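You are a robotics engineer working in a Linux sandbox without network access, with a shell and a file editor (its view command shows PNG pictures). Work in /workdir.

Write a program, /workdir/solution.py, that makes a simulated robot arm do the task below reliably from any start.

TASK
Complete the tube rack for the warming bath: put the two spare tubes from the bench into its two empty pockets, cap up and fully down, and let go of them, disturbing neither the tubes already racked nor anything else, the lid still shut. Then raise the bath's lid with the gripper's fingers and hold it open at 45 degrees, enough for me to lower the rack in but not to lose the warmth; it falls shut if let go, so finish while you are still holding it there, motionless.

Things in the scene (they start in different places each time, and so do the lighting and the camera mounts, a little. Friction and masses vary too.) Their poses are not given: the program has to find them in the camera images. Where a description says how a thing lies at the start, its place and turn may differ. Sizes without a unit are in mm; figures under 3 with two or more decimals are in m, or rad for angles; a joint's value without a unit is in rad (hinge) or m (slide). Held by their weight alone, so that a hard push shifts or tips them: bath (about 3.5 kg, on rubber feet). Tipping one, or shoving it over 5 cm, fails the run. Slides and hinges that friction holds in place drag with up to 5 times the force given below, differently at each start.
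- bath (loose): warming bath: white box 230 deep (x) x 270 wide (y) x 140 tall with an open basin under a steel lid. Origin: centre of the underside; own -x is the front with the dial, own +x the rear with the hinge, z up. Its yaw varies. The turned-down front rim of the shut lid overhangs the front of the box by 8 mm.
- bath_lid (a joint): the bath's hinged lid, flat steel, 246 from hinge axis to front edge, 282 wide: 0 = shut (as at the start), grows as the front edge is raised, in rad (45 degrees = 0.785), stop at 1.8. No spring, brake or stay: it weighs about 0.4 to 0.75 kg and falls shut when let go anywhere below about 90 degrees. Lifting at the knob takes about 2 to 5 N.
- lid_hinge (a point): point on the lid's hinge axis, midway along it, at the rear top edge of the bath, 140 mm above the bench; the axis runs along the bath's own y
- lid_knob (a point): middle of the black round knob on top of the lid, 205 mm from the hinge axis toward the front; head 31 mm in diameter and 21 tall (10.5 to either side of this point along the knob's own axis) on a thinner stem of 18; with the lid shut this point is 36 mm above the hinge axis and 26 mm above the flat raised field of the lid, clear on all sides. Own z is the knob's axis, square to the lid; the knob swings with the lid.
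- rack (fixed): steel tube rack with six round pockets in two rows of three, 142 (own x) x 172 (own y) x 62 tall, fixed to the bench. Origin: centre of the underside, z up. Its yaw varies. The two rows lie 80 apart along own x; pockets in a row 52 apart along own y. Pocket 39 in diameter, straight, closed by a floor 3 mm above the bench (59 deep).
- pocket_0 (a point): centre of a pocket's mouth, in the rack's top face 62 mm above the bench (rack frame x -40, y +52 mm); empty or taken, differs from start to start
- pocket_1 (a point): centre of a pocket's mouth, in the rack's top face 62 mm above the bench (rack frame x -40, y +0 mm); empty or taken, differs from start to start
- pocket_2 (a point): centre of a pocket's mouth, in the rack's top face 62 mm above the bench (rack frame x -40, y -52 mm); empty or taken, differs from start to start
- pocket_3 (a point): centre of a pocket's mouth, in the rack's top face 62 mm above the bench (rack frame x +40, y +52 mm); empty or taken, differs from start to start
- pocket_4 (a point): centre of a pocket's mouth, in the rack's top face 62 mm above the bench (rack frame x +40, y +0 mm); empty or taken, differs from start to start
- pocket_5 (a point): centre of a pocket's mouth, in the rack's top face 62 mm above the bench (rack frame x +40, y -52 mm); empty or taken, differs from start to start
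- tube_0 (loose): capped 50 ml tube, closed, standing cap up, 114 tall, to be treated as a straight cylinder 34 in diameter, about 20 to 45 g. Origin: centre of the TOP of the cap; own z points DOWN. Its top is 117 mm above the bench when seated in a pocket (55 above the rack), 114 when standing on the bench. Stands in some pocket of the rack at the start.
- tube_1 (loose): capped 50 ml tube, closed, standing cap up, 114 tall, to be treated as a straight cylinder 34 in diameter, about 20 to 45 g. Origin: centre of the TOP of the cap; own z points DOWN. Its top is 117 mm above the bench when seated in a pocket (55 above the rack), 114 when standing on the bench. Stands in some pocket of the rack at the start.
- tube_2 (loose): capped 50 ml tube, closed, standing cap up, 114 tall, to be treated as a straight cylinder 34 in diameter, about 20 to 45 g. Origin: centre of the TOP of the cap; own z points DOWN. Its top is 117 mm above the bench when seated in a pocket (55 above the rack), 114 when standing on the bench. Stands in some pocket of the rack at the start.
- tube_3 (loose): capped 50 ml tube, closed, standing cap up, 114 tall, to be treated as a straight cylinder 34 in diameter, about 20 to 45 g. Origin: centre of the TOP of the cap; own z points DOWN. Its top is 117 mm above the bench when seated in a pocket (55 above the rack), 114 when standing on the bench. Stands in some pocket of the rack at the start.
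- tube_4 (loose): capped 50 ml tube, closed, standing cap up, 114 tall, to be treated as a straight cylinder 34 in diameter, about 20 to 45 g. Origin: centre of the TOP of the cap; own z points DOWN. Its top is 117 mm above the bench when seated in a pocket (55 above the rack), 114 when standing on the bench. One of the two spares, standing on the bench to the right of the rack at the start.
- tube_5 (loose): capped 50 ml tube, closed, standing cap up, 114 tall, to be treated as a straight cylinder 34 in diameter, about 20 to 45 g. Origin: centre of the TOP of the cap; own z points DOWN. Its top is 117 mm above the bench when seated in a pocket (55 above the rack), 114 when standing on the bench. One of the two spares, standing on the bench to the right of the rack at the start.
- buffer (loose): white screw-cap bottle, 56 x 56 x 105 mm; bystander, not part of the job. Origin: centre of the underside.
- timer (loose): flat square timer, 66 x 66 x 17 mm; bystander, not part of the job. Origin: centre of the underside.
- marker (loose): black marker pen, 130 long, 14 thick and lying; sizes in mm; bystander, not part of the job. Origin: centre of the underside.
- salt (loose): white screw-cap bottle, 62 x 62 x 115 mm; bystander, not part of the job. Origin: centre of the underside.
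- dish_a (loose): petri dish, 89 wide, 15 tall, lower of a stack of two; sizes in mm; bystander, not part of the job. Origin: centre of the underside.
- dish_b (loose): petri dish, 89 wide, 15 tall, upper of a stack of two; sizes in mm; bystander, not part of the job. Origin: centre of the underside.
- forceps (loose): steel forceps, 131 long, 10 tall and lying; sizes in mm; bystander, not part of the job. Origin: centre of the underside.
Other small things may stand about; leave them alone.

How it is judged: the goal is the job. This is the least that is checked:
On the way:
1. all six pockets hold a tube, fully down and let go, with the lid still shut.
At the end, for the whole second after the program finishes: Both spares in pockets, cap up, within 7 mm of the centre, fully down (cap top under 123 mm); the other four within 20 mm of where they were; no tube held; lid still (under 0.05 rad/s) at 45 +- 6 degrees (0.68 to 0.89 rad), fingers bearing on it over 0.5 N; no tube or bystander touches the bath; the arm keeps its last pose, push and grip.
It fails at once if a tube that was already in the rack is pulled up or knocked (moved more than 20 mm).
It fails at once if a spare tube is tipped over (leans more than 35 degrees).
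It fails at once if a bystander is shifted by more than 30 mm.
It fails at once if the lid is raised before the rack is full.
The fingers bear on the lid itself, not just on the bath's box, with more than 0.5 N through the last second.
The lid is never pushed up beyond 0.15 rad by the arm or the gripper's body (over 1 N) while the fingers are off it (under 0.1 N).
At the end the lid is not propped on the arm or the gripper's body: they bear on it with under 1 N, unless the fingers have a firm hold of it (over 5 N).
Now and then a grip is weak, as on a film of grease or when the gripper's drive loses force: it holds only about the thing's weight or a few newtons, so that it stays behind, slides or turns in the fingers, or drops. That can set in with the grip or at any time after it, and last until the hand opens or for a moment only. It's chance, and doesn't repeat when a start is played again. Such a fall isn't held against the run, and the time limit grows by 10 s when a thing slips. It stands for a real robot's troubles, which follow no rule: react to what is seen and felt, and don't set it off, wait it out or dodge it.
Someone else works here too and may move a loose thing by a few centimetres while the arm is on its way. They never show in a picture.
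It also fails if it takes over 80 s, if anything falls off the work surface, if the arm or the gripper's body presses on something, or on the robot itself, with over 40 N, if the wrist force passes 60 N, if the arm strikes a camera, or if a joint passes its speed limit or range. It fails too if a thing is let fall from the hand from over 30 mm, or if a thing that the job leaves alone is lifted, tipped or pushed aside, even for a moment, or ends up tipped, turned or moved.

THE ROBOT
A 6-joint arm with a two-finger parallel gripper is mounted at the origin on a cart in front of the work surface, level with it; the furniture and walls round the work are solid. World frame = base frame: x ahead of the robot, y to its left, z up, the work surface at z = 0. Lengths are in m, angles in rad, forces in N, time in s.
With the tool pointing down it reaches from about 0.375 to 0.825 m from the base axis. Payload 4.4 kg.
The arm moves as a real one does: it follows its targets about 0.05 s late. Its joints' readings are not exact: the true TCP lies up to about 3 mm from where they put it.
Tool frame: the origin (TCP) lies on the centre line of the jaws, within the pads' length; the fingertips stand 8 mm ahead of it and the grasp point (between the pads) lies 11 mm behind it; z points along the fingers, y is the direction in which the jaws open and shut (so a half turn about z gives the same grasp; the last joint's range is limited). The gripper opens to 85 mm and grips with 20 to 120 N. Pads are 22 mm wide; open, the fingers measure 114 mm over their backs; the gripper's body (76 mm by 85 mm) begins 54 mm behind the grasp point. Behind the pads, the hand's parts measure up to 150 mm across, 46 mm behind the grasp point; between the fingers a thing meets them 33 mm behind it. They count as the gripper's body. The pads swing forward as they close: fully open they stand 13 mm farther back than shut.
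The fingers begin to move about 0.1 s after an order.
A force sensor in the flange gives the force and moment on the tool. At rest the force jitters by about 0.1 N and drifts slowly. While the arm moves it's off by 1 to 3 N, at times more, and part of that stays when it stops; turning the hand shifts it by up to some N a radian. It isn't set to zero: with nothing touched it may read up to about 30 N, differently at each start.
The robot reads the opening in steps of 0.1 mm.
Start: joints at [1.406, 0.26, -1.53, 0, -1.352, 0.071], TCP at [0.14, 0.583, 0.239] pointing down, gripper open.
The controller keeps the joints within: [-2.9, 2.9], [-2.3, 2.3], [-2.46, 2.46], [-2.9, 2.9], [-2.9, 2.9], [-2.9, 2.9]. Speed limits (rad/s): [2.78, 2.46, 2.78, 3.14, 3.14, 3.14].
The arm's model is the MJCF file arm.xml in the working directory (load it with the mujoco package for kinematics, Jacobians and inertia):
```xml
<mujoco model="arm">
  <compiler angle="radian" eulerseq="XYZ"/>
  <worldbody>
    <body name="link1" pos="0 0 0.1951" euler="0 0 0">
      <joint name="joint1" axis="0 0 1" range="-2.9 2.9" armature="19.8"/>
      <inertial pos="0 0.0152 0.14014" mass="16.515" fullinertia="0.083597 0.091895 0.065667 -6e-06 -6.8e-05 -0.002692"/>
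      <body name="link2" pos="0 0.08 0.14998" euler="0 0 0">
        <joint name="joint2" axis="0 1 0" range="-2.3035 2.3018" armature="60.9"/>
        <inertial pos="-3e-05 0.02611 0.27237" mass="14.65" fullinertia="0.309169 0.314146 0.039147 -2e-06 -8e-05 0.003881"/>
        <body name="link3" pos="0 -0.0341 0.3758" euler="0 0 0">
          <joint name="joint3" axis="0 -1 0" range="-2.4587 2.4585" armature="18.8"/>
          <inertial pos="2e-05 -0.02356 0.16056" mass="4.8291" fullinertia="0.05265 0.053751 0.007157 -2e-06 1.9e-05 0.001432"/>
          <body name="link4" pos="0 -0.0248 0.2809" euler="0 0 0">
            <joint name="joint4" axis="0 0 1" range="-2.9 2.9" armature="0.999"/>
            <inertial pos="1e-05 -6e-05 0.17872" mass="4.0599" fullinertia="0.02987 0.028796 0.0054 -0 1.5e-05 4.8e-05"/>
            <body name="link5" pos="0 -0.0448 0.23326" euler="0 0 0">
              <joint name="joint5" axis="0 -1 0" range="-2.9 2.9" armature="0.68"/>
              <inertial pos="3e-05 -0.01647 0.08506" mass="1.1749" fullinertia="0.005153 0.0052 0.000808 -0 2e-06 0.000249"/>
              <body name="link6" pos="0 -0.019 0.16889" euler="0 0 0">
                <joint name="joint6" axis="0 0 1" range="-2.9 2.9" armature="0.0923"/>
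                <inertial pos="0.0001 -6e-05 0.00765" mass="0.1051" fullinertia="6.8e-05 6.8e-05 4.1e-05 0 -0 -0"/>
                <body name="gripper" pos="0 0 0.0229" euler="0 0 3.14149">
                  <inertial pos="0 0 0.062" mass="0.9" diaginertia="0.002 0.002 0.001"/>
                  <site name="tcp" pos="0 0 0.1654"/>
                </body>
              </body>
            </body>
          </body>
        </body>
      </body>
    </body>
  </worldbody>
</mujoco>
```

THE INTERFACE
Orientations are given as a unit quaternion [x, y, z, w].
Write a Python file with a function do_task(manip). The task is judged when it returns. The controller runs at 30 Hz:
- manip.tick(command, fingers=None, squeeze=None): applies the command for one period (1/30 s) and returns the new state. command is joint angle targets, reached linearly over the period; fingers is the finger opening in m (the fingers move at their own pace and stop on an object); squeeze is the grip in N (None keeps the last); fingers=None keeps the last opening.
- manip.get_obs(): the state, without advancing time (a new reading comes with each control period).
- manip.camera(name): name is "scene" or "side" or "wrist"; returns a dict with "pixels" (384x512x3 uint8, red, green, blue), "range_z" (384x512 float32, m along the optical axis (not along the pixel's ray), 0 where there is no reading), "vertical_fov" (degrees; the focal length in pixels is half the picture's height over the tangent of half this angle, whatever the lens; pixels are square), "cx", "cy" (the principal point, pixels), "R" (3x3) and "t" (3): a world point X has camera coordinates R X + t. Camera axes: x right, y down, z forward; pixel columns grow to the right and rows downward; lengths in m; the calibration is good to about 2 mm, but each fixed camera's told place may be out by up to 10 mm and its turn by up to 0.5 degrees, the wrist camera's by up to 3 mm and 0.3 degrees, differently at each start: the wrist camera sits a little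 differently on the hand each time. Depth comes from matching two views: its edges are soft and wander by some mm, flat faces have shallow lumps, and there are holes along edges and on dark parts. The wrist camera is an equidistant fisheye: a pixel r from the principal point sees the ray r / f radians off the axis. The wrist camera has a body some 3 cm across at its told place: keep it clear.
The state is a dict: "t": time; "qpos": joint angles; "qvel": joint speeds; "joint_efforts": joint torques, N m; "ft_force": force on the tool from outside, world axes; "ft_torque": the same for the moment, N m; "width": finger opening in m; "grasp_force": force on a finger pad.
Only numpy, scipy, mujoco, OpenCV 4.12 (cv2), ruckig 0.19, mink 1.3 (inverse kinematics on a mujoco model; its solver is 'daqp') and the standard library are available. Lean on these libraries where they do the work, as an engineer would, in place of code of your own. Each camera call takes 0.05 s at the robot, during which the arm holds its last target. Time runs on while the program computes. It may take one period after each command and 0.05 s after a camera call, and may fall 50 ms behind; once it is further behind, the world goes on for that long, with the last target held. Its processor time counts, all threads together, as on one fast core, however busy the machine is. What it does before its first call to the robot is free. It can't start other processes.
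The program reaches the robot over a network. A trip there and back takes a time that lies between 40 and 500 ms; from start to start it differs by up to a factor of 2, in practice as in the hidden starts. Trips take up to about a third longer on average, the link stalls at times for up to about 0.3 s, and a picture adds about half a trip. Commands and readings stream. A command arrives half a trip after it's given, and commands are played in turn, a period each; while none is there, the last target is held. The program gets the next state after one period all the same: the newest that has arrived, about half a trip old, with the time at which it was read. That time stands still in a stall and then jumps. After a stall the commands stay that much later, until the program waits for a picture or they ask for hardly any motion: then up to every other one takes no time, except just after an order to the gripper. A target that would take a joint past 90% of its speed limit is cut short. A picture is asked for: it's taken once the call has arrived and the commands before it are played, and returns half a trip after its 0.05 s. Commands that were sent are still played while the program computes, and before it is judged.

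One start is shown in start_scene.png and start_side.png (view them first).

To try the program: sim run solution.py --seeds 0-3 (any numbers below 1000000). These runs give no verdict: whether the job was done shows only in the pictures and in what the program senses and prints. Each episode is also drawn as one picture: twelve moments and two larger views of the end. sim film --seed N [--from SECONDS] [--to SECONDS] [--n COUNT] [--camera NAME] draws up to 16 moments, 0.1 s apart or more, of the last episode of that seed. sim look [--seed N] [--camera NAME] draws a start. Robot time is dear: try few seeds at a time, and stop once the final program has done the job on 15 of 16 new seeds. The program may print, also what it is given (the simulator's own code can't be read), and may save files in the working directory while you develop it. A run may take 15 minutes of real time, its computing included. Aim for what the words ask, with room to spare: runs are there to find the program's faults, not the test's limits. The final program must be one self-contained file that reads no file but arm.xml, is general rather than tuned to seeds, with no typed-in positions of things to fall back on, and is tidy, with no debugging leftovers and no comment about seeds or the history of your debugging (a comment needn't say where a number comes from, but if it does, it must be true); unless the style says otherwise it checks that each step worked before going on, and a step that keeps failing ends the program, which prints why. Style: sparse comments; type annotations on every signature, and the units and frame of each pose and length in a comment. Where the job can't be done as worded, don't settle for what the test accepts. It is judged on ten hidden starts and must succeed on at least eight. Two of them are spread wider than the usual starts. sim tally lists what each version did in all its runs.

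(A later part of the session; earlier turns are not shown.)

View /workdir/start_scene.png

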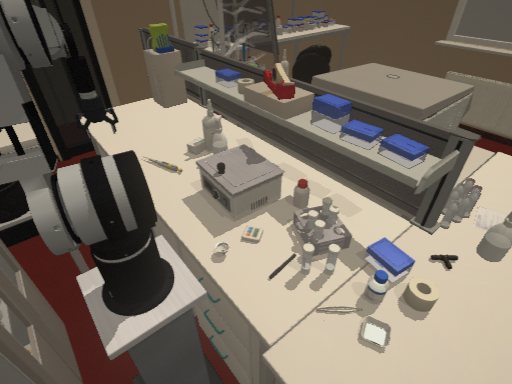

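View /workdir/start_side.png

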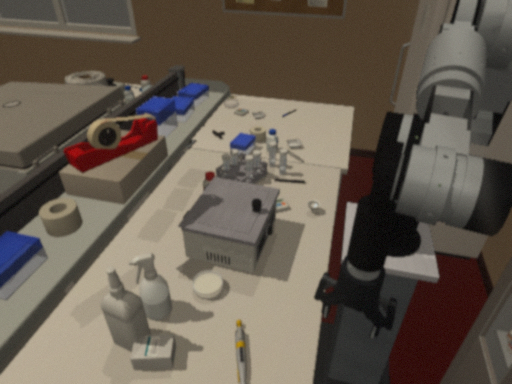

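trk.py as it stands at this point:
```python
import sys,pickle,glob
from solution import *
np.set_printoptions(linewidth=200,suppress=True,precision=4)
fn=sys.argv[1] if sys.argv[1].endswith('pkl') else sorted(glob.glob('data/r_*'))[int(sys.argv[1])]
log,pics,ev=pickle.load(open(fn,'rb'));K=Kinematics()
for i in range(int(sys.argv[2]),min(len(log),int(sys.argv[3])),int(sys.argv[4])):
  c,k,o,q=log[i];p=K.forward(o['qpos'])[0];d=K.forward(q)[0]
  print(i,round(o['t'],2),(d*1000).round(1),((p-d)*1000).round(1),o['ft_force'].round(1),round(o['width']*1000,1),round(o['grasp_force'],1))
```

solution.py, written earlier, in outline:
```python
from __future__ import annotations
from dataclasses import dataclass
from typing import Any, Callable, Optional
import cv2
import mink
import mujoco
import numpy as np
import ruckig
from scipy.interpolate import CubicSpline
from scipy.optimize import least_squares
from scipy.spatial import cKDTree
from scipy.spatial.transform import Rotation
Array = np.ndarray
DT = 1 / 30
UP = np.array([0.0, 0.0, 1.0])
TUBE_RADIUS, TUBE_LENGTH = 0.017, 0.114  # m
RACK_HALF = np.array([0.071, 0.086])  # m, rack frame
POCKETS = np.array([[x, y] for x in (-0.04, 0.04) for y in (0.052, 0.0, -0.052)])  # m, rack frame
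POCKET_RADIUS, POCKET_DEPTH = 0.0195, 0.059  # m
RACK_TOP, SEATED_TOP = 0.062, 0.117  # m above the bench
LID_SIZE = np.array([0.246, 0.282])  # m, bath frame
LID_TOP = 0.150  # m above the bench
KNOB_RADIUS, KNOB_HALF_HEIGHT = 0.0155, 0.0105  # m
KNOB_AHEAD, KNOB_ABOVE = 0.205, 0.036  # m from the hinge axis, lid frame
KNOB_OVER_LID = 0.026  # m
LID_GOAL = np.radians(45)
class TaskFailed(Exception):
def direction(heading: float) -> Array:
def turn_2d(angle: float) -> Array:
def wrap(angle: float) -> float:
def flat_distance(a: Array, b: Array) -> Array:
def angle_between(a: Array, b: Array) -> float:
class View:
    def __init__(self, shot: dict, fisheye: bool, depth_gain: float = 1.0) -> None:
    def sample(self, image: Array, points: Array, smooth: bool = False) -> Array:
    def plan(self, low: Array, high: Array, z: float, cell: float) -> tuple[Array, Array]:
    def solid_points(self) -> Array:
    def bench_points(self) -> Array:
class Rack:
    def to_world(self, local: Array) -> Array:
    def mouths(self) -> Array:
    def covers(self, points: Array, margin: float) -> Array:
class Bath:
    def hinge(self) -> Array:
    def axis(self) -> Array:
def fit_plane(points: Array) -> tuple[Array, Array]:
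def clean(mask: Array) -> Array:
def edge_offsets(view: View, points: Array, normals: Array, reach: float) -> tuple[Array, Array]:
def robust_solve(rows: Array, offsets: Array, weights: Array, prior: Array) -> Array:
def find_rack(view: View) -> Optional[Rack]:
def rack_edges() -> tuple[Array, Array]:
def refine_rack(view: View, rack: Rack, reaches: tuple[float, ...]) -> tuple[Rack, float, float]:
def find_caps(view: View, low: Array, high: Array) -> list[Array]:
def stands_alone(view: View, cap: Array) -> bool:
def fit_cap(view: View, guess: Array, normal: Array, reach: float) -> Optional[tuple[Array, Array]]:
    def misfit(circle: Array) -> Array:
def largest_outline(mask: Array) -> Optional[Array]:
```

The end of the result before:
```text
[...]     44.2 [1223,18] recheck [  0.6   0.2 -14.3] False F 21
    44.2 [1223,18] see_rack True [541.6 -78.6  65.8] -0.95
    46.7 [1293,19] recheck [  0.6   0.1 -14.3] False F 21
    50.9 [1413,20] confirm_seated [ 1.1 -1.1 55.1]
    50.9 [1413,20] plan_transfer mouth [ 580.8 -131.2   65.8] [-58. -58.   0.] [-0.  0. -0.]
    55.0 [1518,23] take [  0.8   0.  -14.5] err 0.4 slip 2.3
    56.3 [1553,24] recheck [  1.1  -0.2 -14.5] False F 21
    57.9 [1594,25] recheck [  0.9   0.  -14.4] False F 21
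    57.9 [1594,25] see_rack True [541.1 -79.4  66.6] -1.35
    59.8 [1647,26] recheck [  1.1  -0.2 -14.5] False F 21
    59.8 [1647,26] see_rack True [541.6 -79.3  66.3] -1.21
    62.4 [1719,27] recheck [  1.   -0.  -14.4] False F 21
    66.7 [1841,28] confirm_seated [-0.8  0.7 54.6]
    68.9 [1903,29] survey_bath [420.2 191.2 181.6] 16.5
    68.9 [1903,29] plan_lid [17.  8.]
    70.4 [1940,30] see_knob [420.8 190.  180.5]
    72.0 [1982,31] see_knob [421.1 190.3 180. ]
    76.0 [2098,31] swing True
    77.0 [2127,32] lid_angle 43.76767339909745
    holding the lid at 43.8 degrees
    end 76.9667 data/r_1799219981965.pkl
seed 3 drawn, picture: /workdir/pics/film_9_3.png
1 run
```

```bash
cd /workdir; python trk.py -1 1170 1204 1; python trk.py -1 1258 1340 4;python trk.py -1 1995 2127 8; cat > t5.py <<'E'
from solution import *
import pickle,glob
np.set_printoptions(suppress=True,precision=2,linewidth=200)
for fn in sorted(glob.glob('data/r_*')):
  log,pics,ev=pickle.load(open(fn,'rb'));print(fn);H=[]
  for i,(n,k,c) in enumerate(pics):
    if n!='wrist' or i==0 or i>len(pics)-5: continue
    v=View(c,True);b=v.bench_points();b=b[flat_distance(b,v.origin)<0.6*v.origin[2]]
    if len(b)<100: continue
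    cen,nn=fit_plane(b);hb=(v.origin-cen)@nn
    caps=[fit_cap(v,x,UP,0.006) for x in find_caps(v,v.origin-0.12,v.origin+0.12)]
    H.append((v.origin[2],v.origin[2]-hb))
    print(i,round(v.origin[2]*1000),round((v.origin[2]-hb)*1000,1),np.degrees(nn[:2]),np.array([(x[0]-cen)@nn*1000 for x in caps if x]))
  H=np.array(H);print('fit',np.polyfit(H[:,0],H[:,1],1)*1000)
E
python t5.py
```

```text
1170 42.47 [582.3 -26.6 169.5] [-0.3 -0.6 -0.7] [ 3.8 -2.5 -0.4] 33.4 20.9
1171 42.5 [582.3 -26.6 169.5] [-0.3 -0.6 -0.7] [ 3.7 -2.4 -0. ] 33.4 20.9
1172 42.53 [582.3 -26.6 169.5] [-0.3 -0.6 -0.8] [ 4.  -2.5  0. ] 33.4 20.9
1173 42.57 [582.3 -26.6 169.5] [-0.3 -0.6 -0.8] [ 3.8 -2.3 -0.1] 33.4 20.9
1174 42.6 [582.3 -26.6 169.5] [-0.3 -0.6 -0.8] [ 3.9 -2.5 -0.3] 33.4 20.9
1175 42.63 [582.3 -26.6 169.5] [-0.3 -0.6 -0.7] [ 3.8 -2.4  0. ] 33.4 20.9
1176 42.67 [582.3 -26.6 169.5] [-0.3 -0.6 -0.7] [ 3.9 -2.4  0.1] 33.4 20.9
1177 42.7 [582.3 -26.6 169.3] [-0.3 -0.6 -0.6] [ 4.  -2.3  0.1] 33.4 20.9
1178 42.73 [582.3 -26.6 169.1] [-0.3 -0.6 -0.3] [ 3.8 -2.3 -0.2] 33.4 20.9
1179 42.77 [582.3 -26.6 168.8] [-0.3 -0.6 -0. ] [ 4.  -2.3 -0.2] 33.4 20.9
1180 42.8 [582.3 -26.6 168.4] [-0.3 -0.6  0.3] [ 3.9 -2.6 -0.1] 33.4 20.9
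1181 42.83 [582.3 -26.6 168.1] [-0.3 -0.6  0.6] [ 3.7 -2.4 -0.1] 33.4 20.9
1182 42.87 [582.3 -26.6 167.8] [-0.3 -0.6  1. ] [ 3.8 -2.3 -0.3] 33.4 20.9
1183 42.9 [582.3 -26.6 167.5] [ 0.  -0.6  1.3] [ 4.  -2.2 -0. ] 33.4 20.9
1184 42.93 [582.3 -26.6 167.1] [ 0.4 -0.6  1.6] [ 3.7 -2.1  0. ] 33.4 20.9
1185 42.97 [582.3 -26.6 166.8] [ 0.6 -0.6  1.9] [ 3.8 -2.4  0.2] 33.4 20.9
1186 43.0 [582.3 -26.6 166.5] [ 0.6 -0.6  2. ] [ 3.5 -2.5 -0.4] 33.4 20.9
1187 43.03 [582.3 -26.6 166.2] [ 0.5 -0.6  2.1] [ 3.4 -2.7 -0.3] 33.4 20.9
1188 43.07 [582.3 -26.6 165.8] [ 0.3 -0.6  2.1] [ 3.3 -2.8 -0.5] 33.4 20.9
1189 43.1 [582.3 -26.6 165.5] [ 0.2 -0.6  2.1] [ 3.8 -2.4 -0.6] 33.4 20.9
1190 43.13 [582.3 -26.6 165.2] [ 0.1 -0.6  2.2] [ 3.8 -2.8 -0.1] 33.4 20.9
1191 43.17 [582.3 -26.6 164.8] [ 0.1 -0.6  2.3] [ 4.  -2.4  0.4] 33.4 20.9
1192 43.2 [582.3 -26.6 164.5] [ 0.1 -0.6  2.3] [ 4.  -2.4  0.5] 33.4 20.9
1193 43.23 [582.3 -26.6 164.2] [ 0.1 -0.6  2.2] [ 3.9 -2.7  0.4] 33.4 20.9
1194 43.27 [582.3 -26.6 163.9] [ 0.1 -0.5  2.1] [ 4.  -2.8  0.7] 33.4 20.9
1195 43.3 [582.3 -26.6 163.5] [ 0.1 -0.3  2. ] [ 3.9 -2.3  0.5] 33.4 20.9
1196 43.33 [582.3 -26.6 163.2] [ 0.1 -0.2  1.8] [ 3.5 -2.8  0.3] 33.4 20.9
1197 43.37 [582.3 -26.6 162.9] [ 0.2 -0.1  1.7] [ 3.1 -4.1  7.8] 33.4 21.5
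1198 43.4 [582.5 -26.7 164.6] [ 0.1  0.1 -0.4] [ 2.6 -5.9 14.5] 33.4 22.1
1199 43.43 [582.5 -26.7 164.6] [ 0.1  0.1 -0.8] [ 3.3 -4.1 -0.4] 33.4 20.9
1200 43.47 [582.5 -26.7 164.7] [ 0.1  0.1 -1.2] [ 3.4 -4.3  0.7] 33.4 20.9
1201 43.5 [582.5 -26.7 164.8] [-0.   0.1 -1.8] [ 3.7 -4.4  0.2] 33.4 20.9
1202 43.53 [582.5 -26.7 165.2] [-0.1  0.1 -2.2] [ 3.4 -3.9 -0.4] 33.4 20.8
1203 43.57 [582.5 -26.7 165.9] [-0.1  0.1 -2.9] [ 3.9 -4.   0.2] 33.4 20.9
1258 45.58 [582.4 -26.6 168.2] [0.1 0.3 0.9] [ 3.8 -2.8 -0.2] 33.4 20.9
1262 45.72 [582.4 -26.6 166.9] [0.4 0.4 1.8] [ 3.9 -2.9  0.2] 33.4 20.9
1266 45.85 [582.4 -26.6 165.5] [0.  0.3 2. ] [ 4.  -2.6  0.1] 33.4 20.9
1270 45.98 [582.4 -26.6 164.2] [0.1 0.3 2.1] [ 4.1 -2.5 -0.1] 33.4 20.9
1274 46.12 [582.4 -26.6 162.9] [0.1 0.3 1.5] [ 3.1 -3.  -0.3] 33.4 20.9
1278 46.25 [582.4 -26.6 161.6] [-0.1  0.3  1. ] [ 3.3 -2.7  0.1] 33.4 20.9
1282 46.38 [582.4 -26.6 160.6] [-0.1  0.3  0.8] [ 3.8 -2.4 -0. ] 33.4 20.9
1286 46.52 [582.4 -26.6 160.6] [0.  0.3 0.1] [ 3.6 -3.5 -0.1] 33.4 20.9
1290 46.65 [582.4 -26.6 160.6] [-0.   0.3 -0. ] [ 3.7 -3.2  0.1] 33.4 20.9
1294 46.97 [582.4 -26.6 160.6] [-0.   0.3 -0.1] [ 4.1 -3.1 -0. ] 33.4 20.9
1298 47.1 [582.4 -26.6 160.3] [-0.  -0.1  0.2] [ 3.7 -2.7  0.1] 33.4 20.9
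1302 47.23 [582.4 -26.6 156.6] [-0.1 -0.1  3.6] [ 3.7 -2.7  0.2] 33.4 20.9
1306 47.37 [582.4 -26.6 149.2] [ 0.3 -0.1  7.4] [ 3.3 -2.4  0.5] 33.4 20.9
1310 47.5 [582.4 -26.6 141.4] [ 0.  -0.1  7.6] [ 4.1 -2.7 -0.6] 33.4 20.9
1314 47.63 [582.4 -26.6 133.6] [-0.2 -0.1  7.2] [ 3.4 -4.  -0.1] 33.4 20.9
1318 47.77 [582.4 -26.6 125.9] [-0.1 -0.1  7.2] [ 4.2 -2.7 -0.4] 33.4 20.9
1322 47.9 [582.4 -26.6 118.2] [ 0.  -0.1  7.8] [ 3.8 -2.4  0.2] 33.4 20.9
1326 48.03 [582.4 -26.6 113.2] [ 0.2 -0.1  5.5] [ 3.5 -3.1 -0.4] 33.4 20.9
1330 48.17 [582.4 -26.6 112.5] [ 0.  -0.1  0.8] [ 3.3 -3.4  0.1] 33.4 20.9
1334 48.3 [582.4 -26.6 112.5] [-0.2 -0.1 -0.4] [ 4.2 -3.4  0. ] 33.4 20.9
1338 48.43 [582.4 -26.6 112.5] [-0.2 -0.1 -0.4] [ 4.2 -3.2 -0. ] 33.4 20.9
1995 72.6 [420.8 190.  183.5] [-0.3  0.3 -0.3] [ 5.5 -1.5  1. ] 44.5 0.0
2003 72.87 [420.7 190.  183.5] [ 0.2 -0.3 -0.1] [-4.6 -6.1 17.6] 29.6 43.1
2011 73.13 [420.6 189.9 185.6] [ 0.3 -0.2 -2.2] [-4.6 -6.2 17.4] 29.6 43.0
2019 73.4 [422.4 190.7 194.4] [-1.9 -2.9 -8.9] [14.6  7.6 -5. ] 29.5 44.9
2027 73.67 [426.9 192.3 209.9] [ -3.7  -3.5 -12.8] [11.7  7.2 -4.2] 29.5 45.0
2035 73.93 [433.7 194.5 228. ] [ -4.9  -4.  -13.7] [ 4.3  4.1 -3.5] 29.5 45.3
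2043 74.2 [442.  197.  245.4] [ -6.1  -4.4 -14. ] [ 2.3  4.3 -1.2] 29.5 45.4
2051 74.47 [451.7 200.  261.9] [ -6.9  -4.7 -13.3] [0.9 2.9 0.1] 29.5 45.5
2059 74.73 [462.9 203.3 277.5] [ -7.7  -4.9 -12.6] [-0.1  1.2  1.3] 29.5 45.5
2067 75.0 [475.4 207.  291.9] [ -8.4  -5.1 -11.8] [-0.9 -0.4  2.4] 29.5 45.5
2075 75.27 [488.8 211.  304.7] [ -8.6  -5.2 -10.5] [-0.8 -1.   2.7] 29.5 45.5
2083 75.53 [498.9 214.1 313.4] [-5.8 -4.4 -8.3] [-9.  -5.1 15.1] 29.5 46.0
2091 75.8 [503.3 215.4 317.6] [-2.3 -3.4 -6.5] [-7.8 -5.9 16.7] 29.5 46.0
2099 76.07 [503.5 215.4 318.5] [-0.  -2.6 -5. ] [-4.2 -6.1 12.3] 29.5 45.8
2107 76.33 [503.5 215.4 318.5] [-0.  -2.6 -5. ] [-4.5 -6.5 12.5] 29.5 45.8
2115 76.6 [503.5 215.4 318.5] [-0.  -2.6 -5. ] [-4.6 -6.4 12.4] 29.5 45.8
2123 76.87 [503.5 215.4 318.5] [-0.  -2.6 -5. ] [-4.8 -6.5 12.5] 29.5 45.8
data/r_1799219443215.pkl
3 595 1.4 [ 0.1  -0.18] []
4 285 0.8 [ 0.07 -0.38] [114.48]
5 225 0.7 [ 0.07 -0.37] [114.36]
6 224 0.7 [ 0.08 -0.38] [114.39]
7 375 1.0 [ 0.05 -0.39] []
8 373 1.1 [ 0.2  -0.34] [117.28 117.24 117.43]
9 313 0.9 [ 0.2  -0.32] [117.24 117.34]
10 290 0.8 [ 0.21 -0.33] [117.28 117.21 117.37 117.33]
11 282 0.8 [-0.04 -0.25] [114.42]
12 224 0.7 [-0.06 -0.21] [114.35]
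13 224 0.7 [-0.05 -0.22] [114.43]
14 376 0.8 [-0.05 -0.24] []
15 377 1.0 [ 0.21 -0.31] [117.5  117.27 117.36 117.38]
16 316 1.0 [ 0.21 -0.38] [117.43]
fit [1.88 0.29]
data/r_1799219622630.pkl
3 595 7.1 [ 0.11 -0.36] [112.53]
4 306 4.2 [ 0.04 -0.24] [113.39 116.4  116.35]
5 247 3.5 [ 0.01 -0.25] [113.42 116.33 116.32]
6 247 3.5 [-0.02 -0.27] [113.62 116.2  116.14]
7 399 5.3 [ 0.03 -0.22] [116.27 116.28]
8 393 5.1 [-0.01 -0.32] [116.1  116.22]
9 336 4.4 [ 0.17 -0.27] [116.08 115.97]
10 310 4.2 [ 0.21 -0.27] [116.01 116.07 116.16]
11 286 4.5 [ 0.28 -0.37] [113.37]
12 225 3.8 [ 0.26 -0.37] [113.34]
13 225 3.8 [ 0.26 -0.37] [113.38]
14 376 5.5 [ 0.25 -0.36] []
15 371 5.1 [ 0.37 -0.34] [116.47 116.31 116.4 ]
16 314 4.6 [ 0.44 -0.29] [116.34 116.3 ]
17 288 4.2 [ 0.41 -0.3 ] [116.29 116.41 116.36]
18 530 6.3 [ 0.28 -0.22] []
fit [9.39 1.5 ]
data/r_1799219628544.pkl
3 595 -1.6 [ 0.04 -0.09] [117.78 117.9 ]
4 283 -0.9 [ 0.16 -0.21] [114.82 114.78]
5 595 -1.6 [ 0.04 -0.09] [117.61 117.97]
6 283 -0.9 [ 0.14 -0.21] [114.82 114.79]
7 224 -0.8 [ 0.16 -0.17] [114.75 114.74]
8 223 -0.8 [ 0.15 -0.2 ] [114.78 114.76]
9 375 -1.0 [ 0.16 -0.18] [114.99]
10 372 -0.9 [ 0.26 -0.22] [117.69 117.84 117.64 117.76]
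11 312 -0.9 [ 0.21 -0.18] [117.7]
12 287 -0.9 [ 0.23 -0.19] [117.76 117.81]
13 285 -0.5 [-0.03 -0.19] [117.75 114.76]
14 223 -0.5 [-0.02 -0.2 ] [114.79]
15 223 -0.5 [-0.01 -0.17] [114.86]
16 375 -0.7 [-0.02 -0.18] [117.7]
17 372 -0.5 [ 0.1  -0.13] [117.69 117.57 117.75]
18 312 -0.4 [ 0.13 -0.08] [117.68 117.65]
19 287 -0.4 [ 0.1  -0.09] [117.72 117.63 117.74]
20 529 -1.6 [0.23 0.13] []
fit [-2.82  0.1 ]
data/r_1799219981965.pkl
3 595 2.6 [ 0.33 -0.05] []
4 589 3.2 [ 0.15 -0.36] [114.34 117.32 116.86]
5 289 2.4 [ 0.21 -0.24] [114.23]
6 227 2.2 [ 0.25 -0.2 ] [114.2]
7 227 2.2 [ 0.23 -0.22] [114.32]
8 377 2.6 [ 0.21 -0.24] []
9 592 3.2 [ 0.13 -0.34] [114.66 117.2  116.84]
10 264 2.5 [-0.13 -0.09] []
11 589 3.2 [ 0.13 -0.34] [113.84 116.94 116.78]
12 288 2.1 [-0.05 -0.44] [114.3  114.41]
13 227 1.9 [-0.07 -0.38] [114.25 114.28]
14 227 1.9 [-0.05 -0.42] [114.26 114.36]
15 377 2.3 [-0.08 -0.45] [114.24]
16 373 2.1 [ 0.07 -0.38] [117.34 117.49 117.32]
17 317 2.0 [ 0.11 -0.35] [117.11 117.11 117.13 117.11]
18 305 1.9 [ 0.05 -0.32] [117.38 117.2  117.36 117.3 ]
19 285 1.8 [ 0.04 -0.34] [117.23 117.21 117.27 117.25]
20 291 1.9 [ 0.09 -0.33] [117.17 117.11 117.24 117.24 117.25]
21 289 1.8 [-0.04 -0.4 ] [114.29]
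22 227 1.6 [-0.03 -0.38] [114.24]
23 227 1.6 [-0.04 -0.39] [114.26]
24 376 2.1 [-0.05 -0.35] []
25 375 2.1 [ 0.09 -0.39] [117.16 117.4  117.23 117.33]
26 317 1.8 [ 0.07 -0.41] [117.19]
27 285 1.8 [ 0.05 -0.37] []
28 292 1.8 [ 0.06 -0.42] [117.28]
fit [3.17 1.1 ]
```

```bash
cd /workdir; cat > t6.py <<'E'
from solution import *
import pickle,glob
np.set_printoptions(suppress=True,precision=2,linewidth=200)
K=Kinematics();ims=[]
for fi,groups in ((0,[(6,7,8,9),(13,14,15,16)]),(1,[(13,14,15,16)]),(2,[(8,9,10,11),(15,16,17,18)]),(3,[(14,15,16,17,18,19),(23,24,25,26,27)])):
  log,pics,ev=pickle.load(open(sorted(glob.glob('data/r_*'))[fi],'rb'))
  c=pics[0][2];p,A=K.forward(log[0][2]['qpos']);CA=A.T@c['R'].T;CP=A.T@(-c['R'].T@c['t']-p)
  for g in groups:
    print('run',fi);row=[]
    for i in g:
      v=View(pics[i][2],True);A=v.rotation.T@CA.T;p=v.origin-A@CP
      cap,n=fit_cap(v,p+0.015*UP,UP,0.01)
      Q=(v.solid_points()-cap)@A*1000;out=[]
      for z in (10,30,50,70,90):
        S=Q[(abs(Q[:,2]-z)<8)&(np.hypot(Q[:,0],Q[:,1])<20)&(abs(Q[:,1])<11)&(Q[:,0]>5)]
        if len(S)<15: out+=[np.nan]*2;continue
        out+=list(least_squares(lambda c:np.hypot(S[:,0]-c[0],S[:,1]-c[1])-14.5,[0,0],loss='soft_l1',f_scale=0.3).x)
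      print(i,np.degrees(-n@A)[:2],'x',np.array(out[::2]),'y',np.array(out[1::2]))
      if fi==3 and i<18: ims.append(cv2.resize(pics[i][2]['pixels'][160:330,180:290,::-1],None,fx=4,fy=4,interpolation=cv2.INTER_CUBIC))
cv2.imwrite('m.png',cv2.convertScaleAbs(np.hstack(ims),alpha=1.4))
E
python t6.py
```

View /workdir/m.png

```text
run 0
6 [-0.19 -0.67] x [ 1.27 -1.55 -1.91 -1.77 -1.6 ] y [ 0.41 -0.6  -0.8  -0.86 -0.33]
7 [0.12 0.44] x [ 1.31 -1.61 -1.82 -1.38 -1.43] y [ 0.22 -0.58 -0.65 -0.96 -1.19]
8 [-0.15  0.06] x [ 1.26 -1.78 -1.78 -1.64 -1.84] y [ 0.21 -0.62 -0.92 -0.33 -0.47]
9 [-0.01 -0.59] x [ 1.13 -1.61 -1.86 -1.81 -1.56] y [ 0.12 -0.91 -0.74 -0.89 -0.86]
run 0
13 [-0.37 -0.2 ] x [ 1.62 -1.24 -1.47 -1.23 -1.06] y [-0.08 -0.63 -0.77 -0.87 -0.94]
14 [0.07 0.33] x [ 1.29 -1.48 -1.6  -1.29 -1.09] y [ 0.51 -0.28 -0.29 -0.88  0.09]
15 [0.5  0.34] x [ 1.37 -1.42 -1.55 -1.2  -1.58] y [ 0.39 -0.28 -0.37 -0.72  0.07]
16 [-0.01  0.69] x [ 1.38 -1.46 -1.59 -1.41 -1.64] y [ 0.58 -0.56  0.14 -0.84 -0.18]
run 1
13 [0.99 0.26] x [ 1.36 -1.22 -1.06 -1.34 -1.53] y [-0.16 -0.6  -0.31  0.77  0.9 ]
14 [0.6  0.14] x [ 1.23 -1.69 -0.93 -1.03 -1.29] y [-0.1  -0.11 -0.47  0.24  1.17]
15 [ 0.01 -0.08] x [ 1.17 -1.38 -1.15 -1.14 -1.85] y [ 0.16 -0.66 -0.89 -0.78  1.33]
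16 [ 0.37 -0.15] x [ 1.21 -1.   -0.91 -1.19 -1.54] y [ 0.32 -0.41 -0.53 -0.23  0.27]
run 2
8 [-0.19  0.72] x [ 1.5  -1.66 -1.49 -1.55 -1.28] y [ 0.01 -0.18 -0.5  -0.35  0.68]
9 [-0.27  0.39] x [ 1.42 -1.64 -1.41 -1.66 -1.87] y [ 0.22 -0.07 -0.35 -0.52  1.81]
10 [-0.52  0.12] x [ 1.19 -2.   -1.64 -1.7  -1.63] y [ 0.01 -0.3  -0.67 -0.12  1.44]
11 [-0.84  0.07] x [ 1.2  -1.7  -1.59 -1.58 -1.84] y [-0.32 -0.22 -0.75 -0.63  0.98]
run 2
15 [-0.03  0.57] x [ 1.41 -1.69 -1.25 -1.08 -0.86] y [-0.07  0.51  0.15 -0.22  0.87]
16 [-0.04  0.26] x [ 1.19 -1.79 -1.38 -1.31 -1.29] y [0.2  0.04 0.1  0.28 2.69]
17 [0.15 0.73] x [ 1.19 -1.72 -1.64 -1.2  -0.94] y [ 0.14 -0.47 -0.48 -0.16  2.4 ]
18 [0.07 0.52] x [ 1.27 -1.68 -1.43 -1.24 -1.11] y [ 0.06 -0.24  0.01  0.33  1.88]
run 3
14 [-0.41 -0.37] x [ 1.31 -1.41 -1.97 -1.75 -1.85] y [0.61 0.01 0.31 0.24 0.06]
15 [-0.11  0.11] x [ 1.34 -1.37 -1.58 -2.07 -1.77] y [ 0.12 -0.33  0.16  0.34  0.02]
16 [-0.4  0.2] x [ 1.36 -1.29 -1.77 -1.52 -1.49] y [ 0.44 -0.94  0.36  1.04  0.64]
17 [ 0.21 -0.09] x [ 1.38 -1.41 -1.76 -2.1  -1.76] y [ 0.08 -0.92  0.16  1.39  0.4 ]
18 [0.66 0.06] x [ 1.39 -1.1  -0.95 -0.96 -0.65] y [ 0.52 -0.8  -0.08  0.22  0.11]
19 [ 0.44 -0.19] x [ 1.45 -1.19 -1.05 -0.99 -0.47] y [ 0.23 -0.93 -0.45 -0.02 -0.61]
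run 3
23 [0.03 0.5 ] x [ 1.42 -1.03 -1.28 -1.17 -1.22] y [-0.23 -0.59  0.34  1.07 -0.1 ]
24 [0.19 0.33] x [ 1.36 -1.19 -1.35 -1.61 -1.72] y [ 0.48 -0.9   0.34  1.32 -0.76]
25 [-0.36  0.09] x [ 1.31 -1.11 -1.43 -1.63 -1.8 ] y [-0.05 -0.92 -0.22  1.37  1.11]
26 [0.02 0.17] x [ 1.24 -1.35 -1.52 -1.42 -1.99] y [ 0.49 -0.24  0.05  0.82  0.33]
27 [-0.18 -0.14] x [ 1.36 -1.32 -1.33 -1.72 -1.33] y [ 0.14 -0.46  0.16  1.02 -1.1 ]
```

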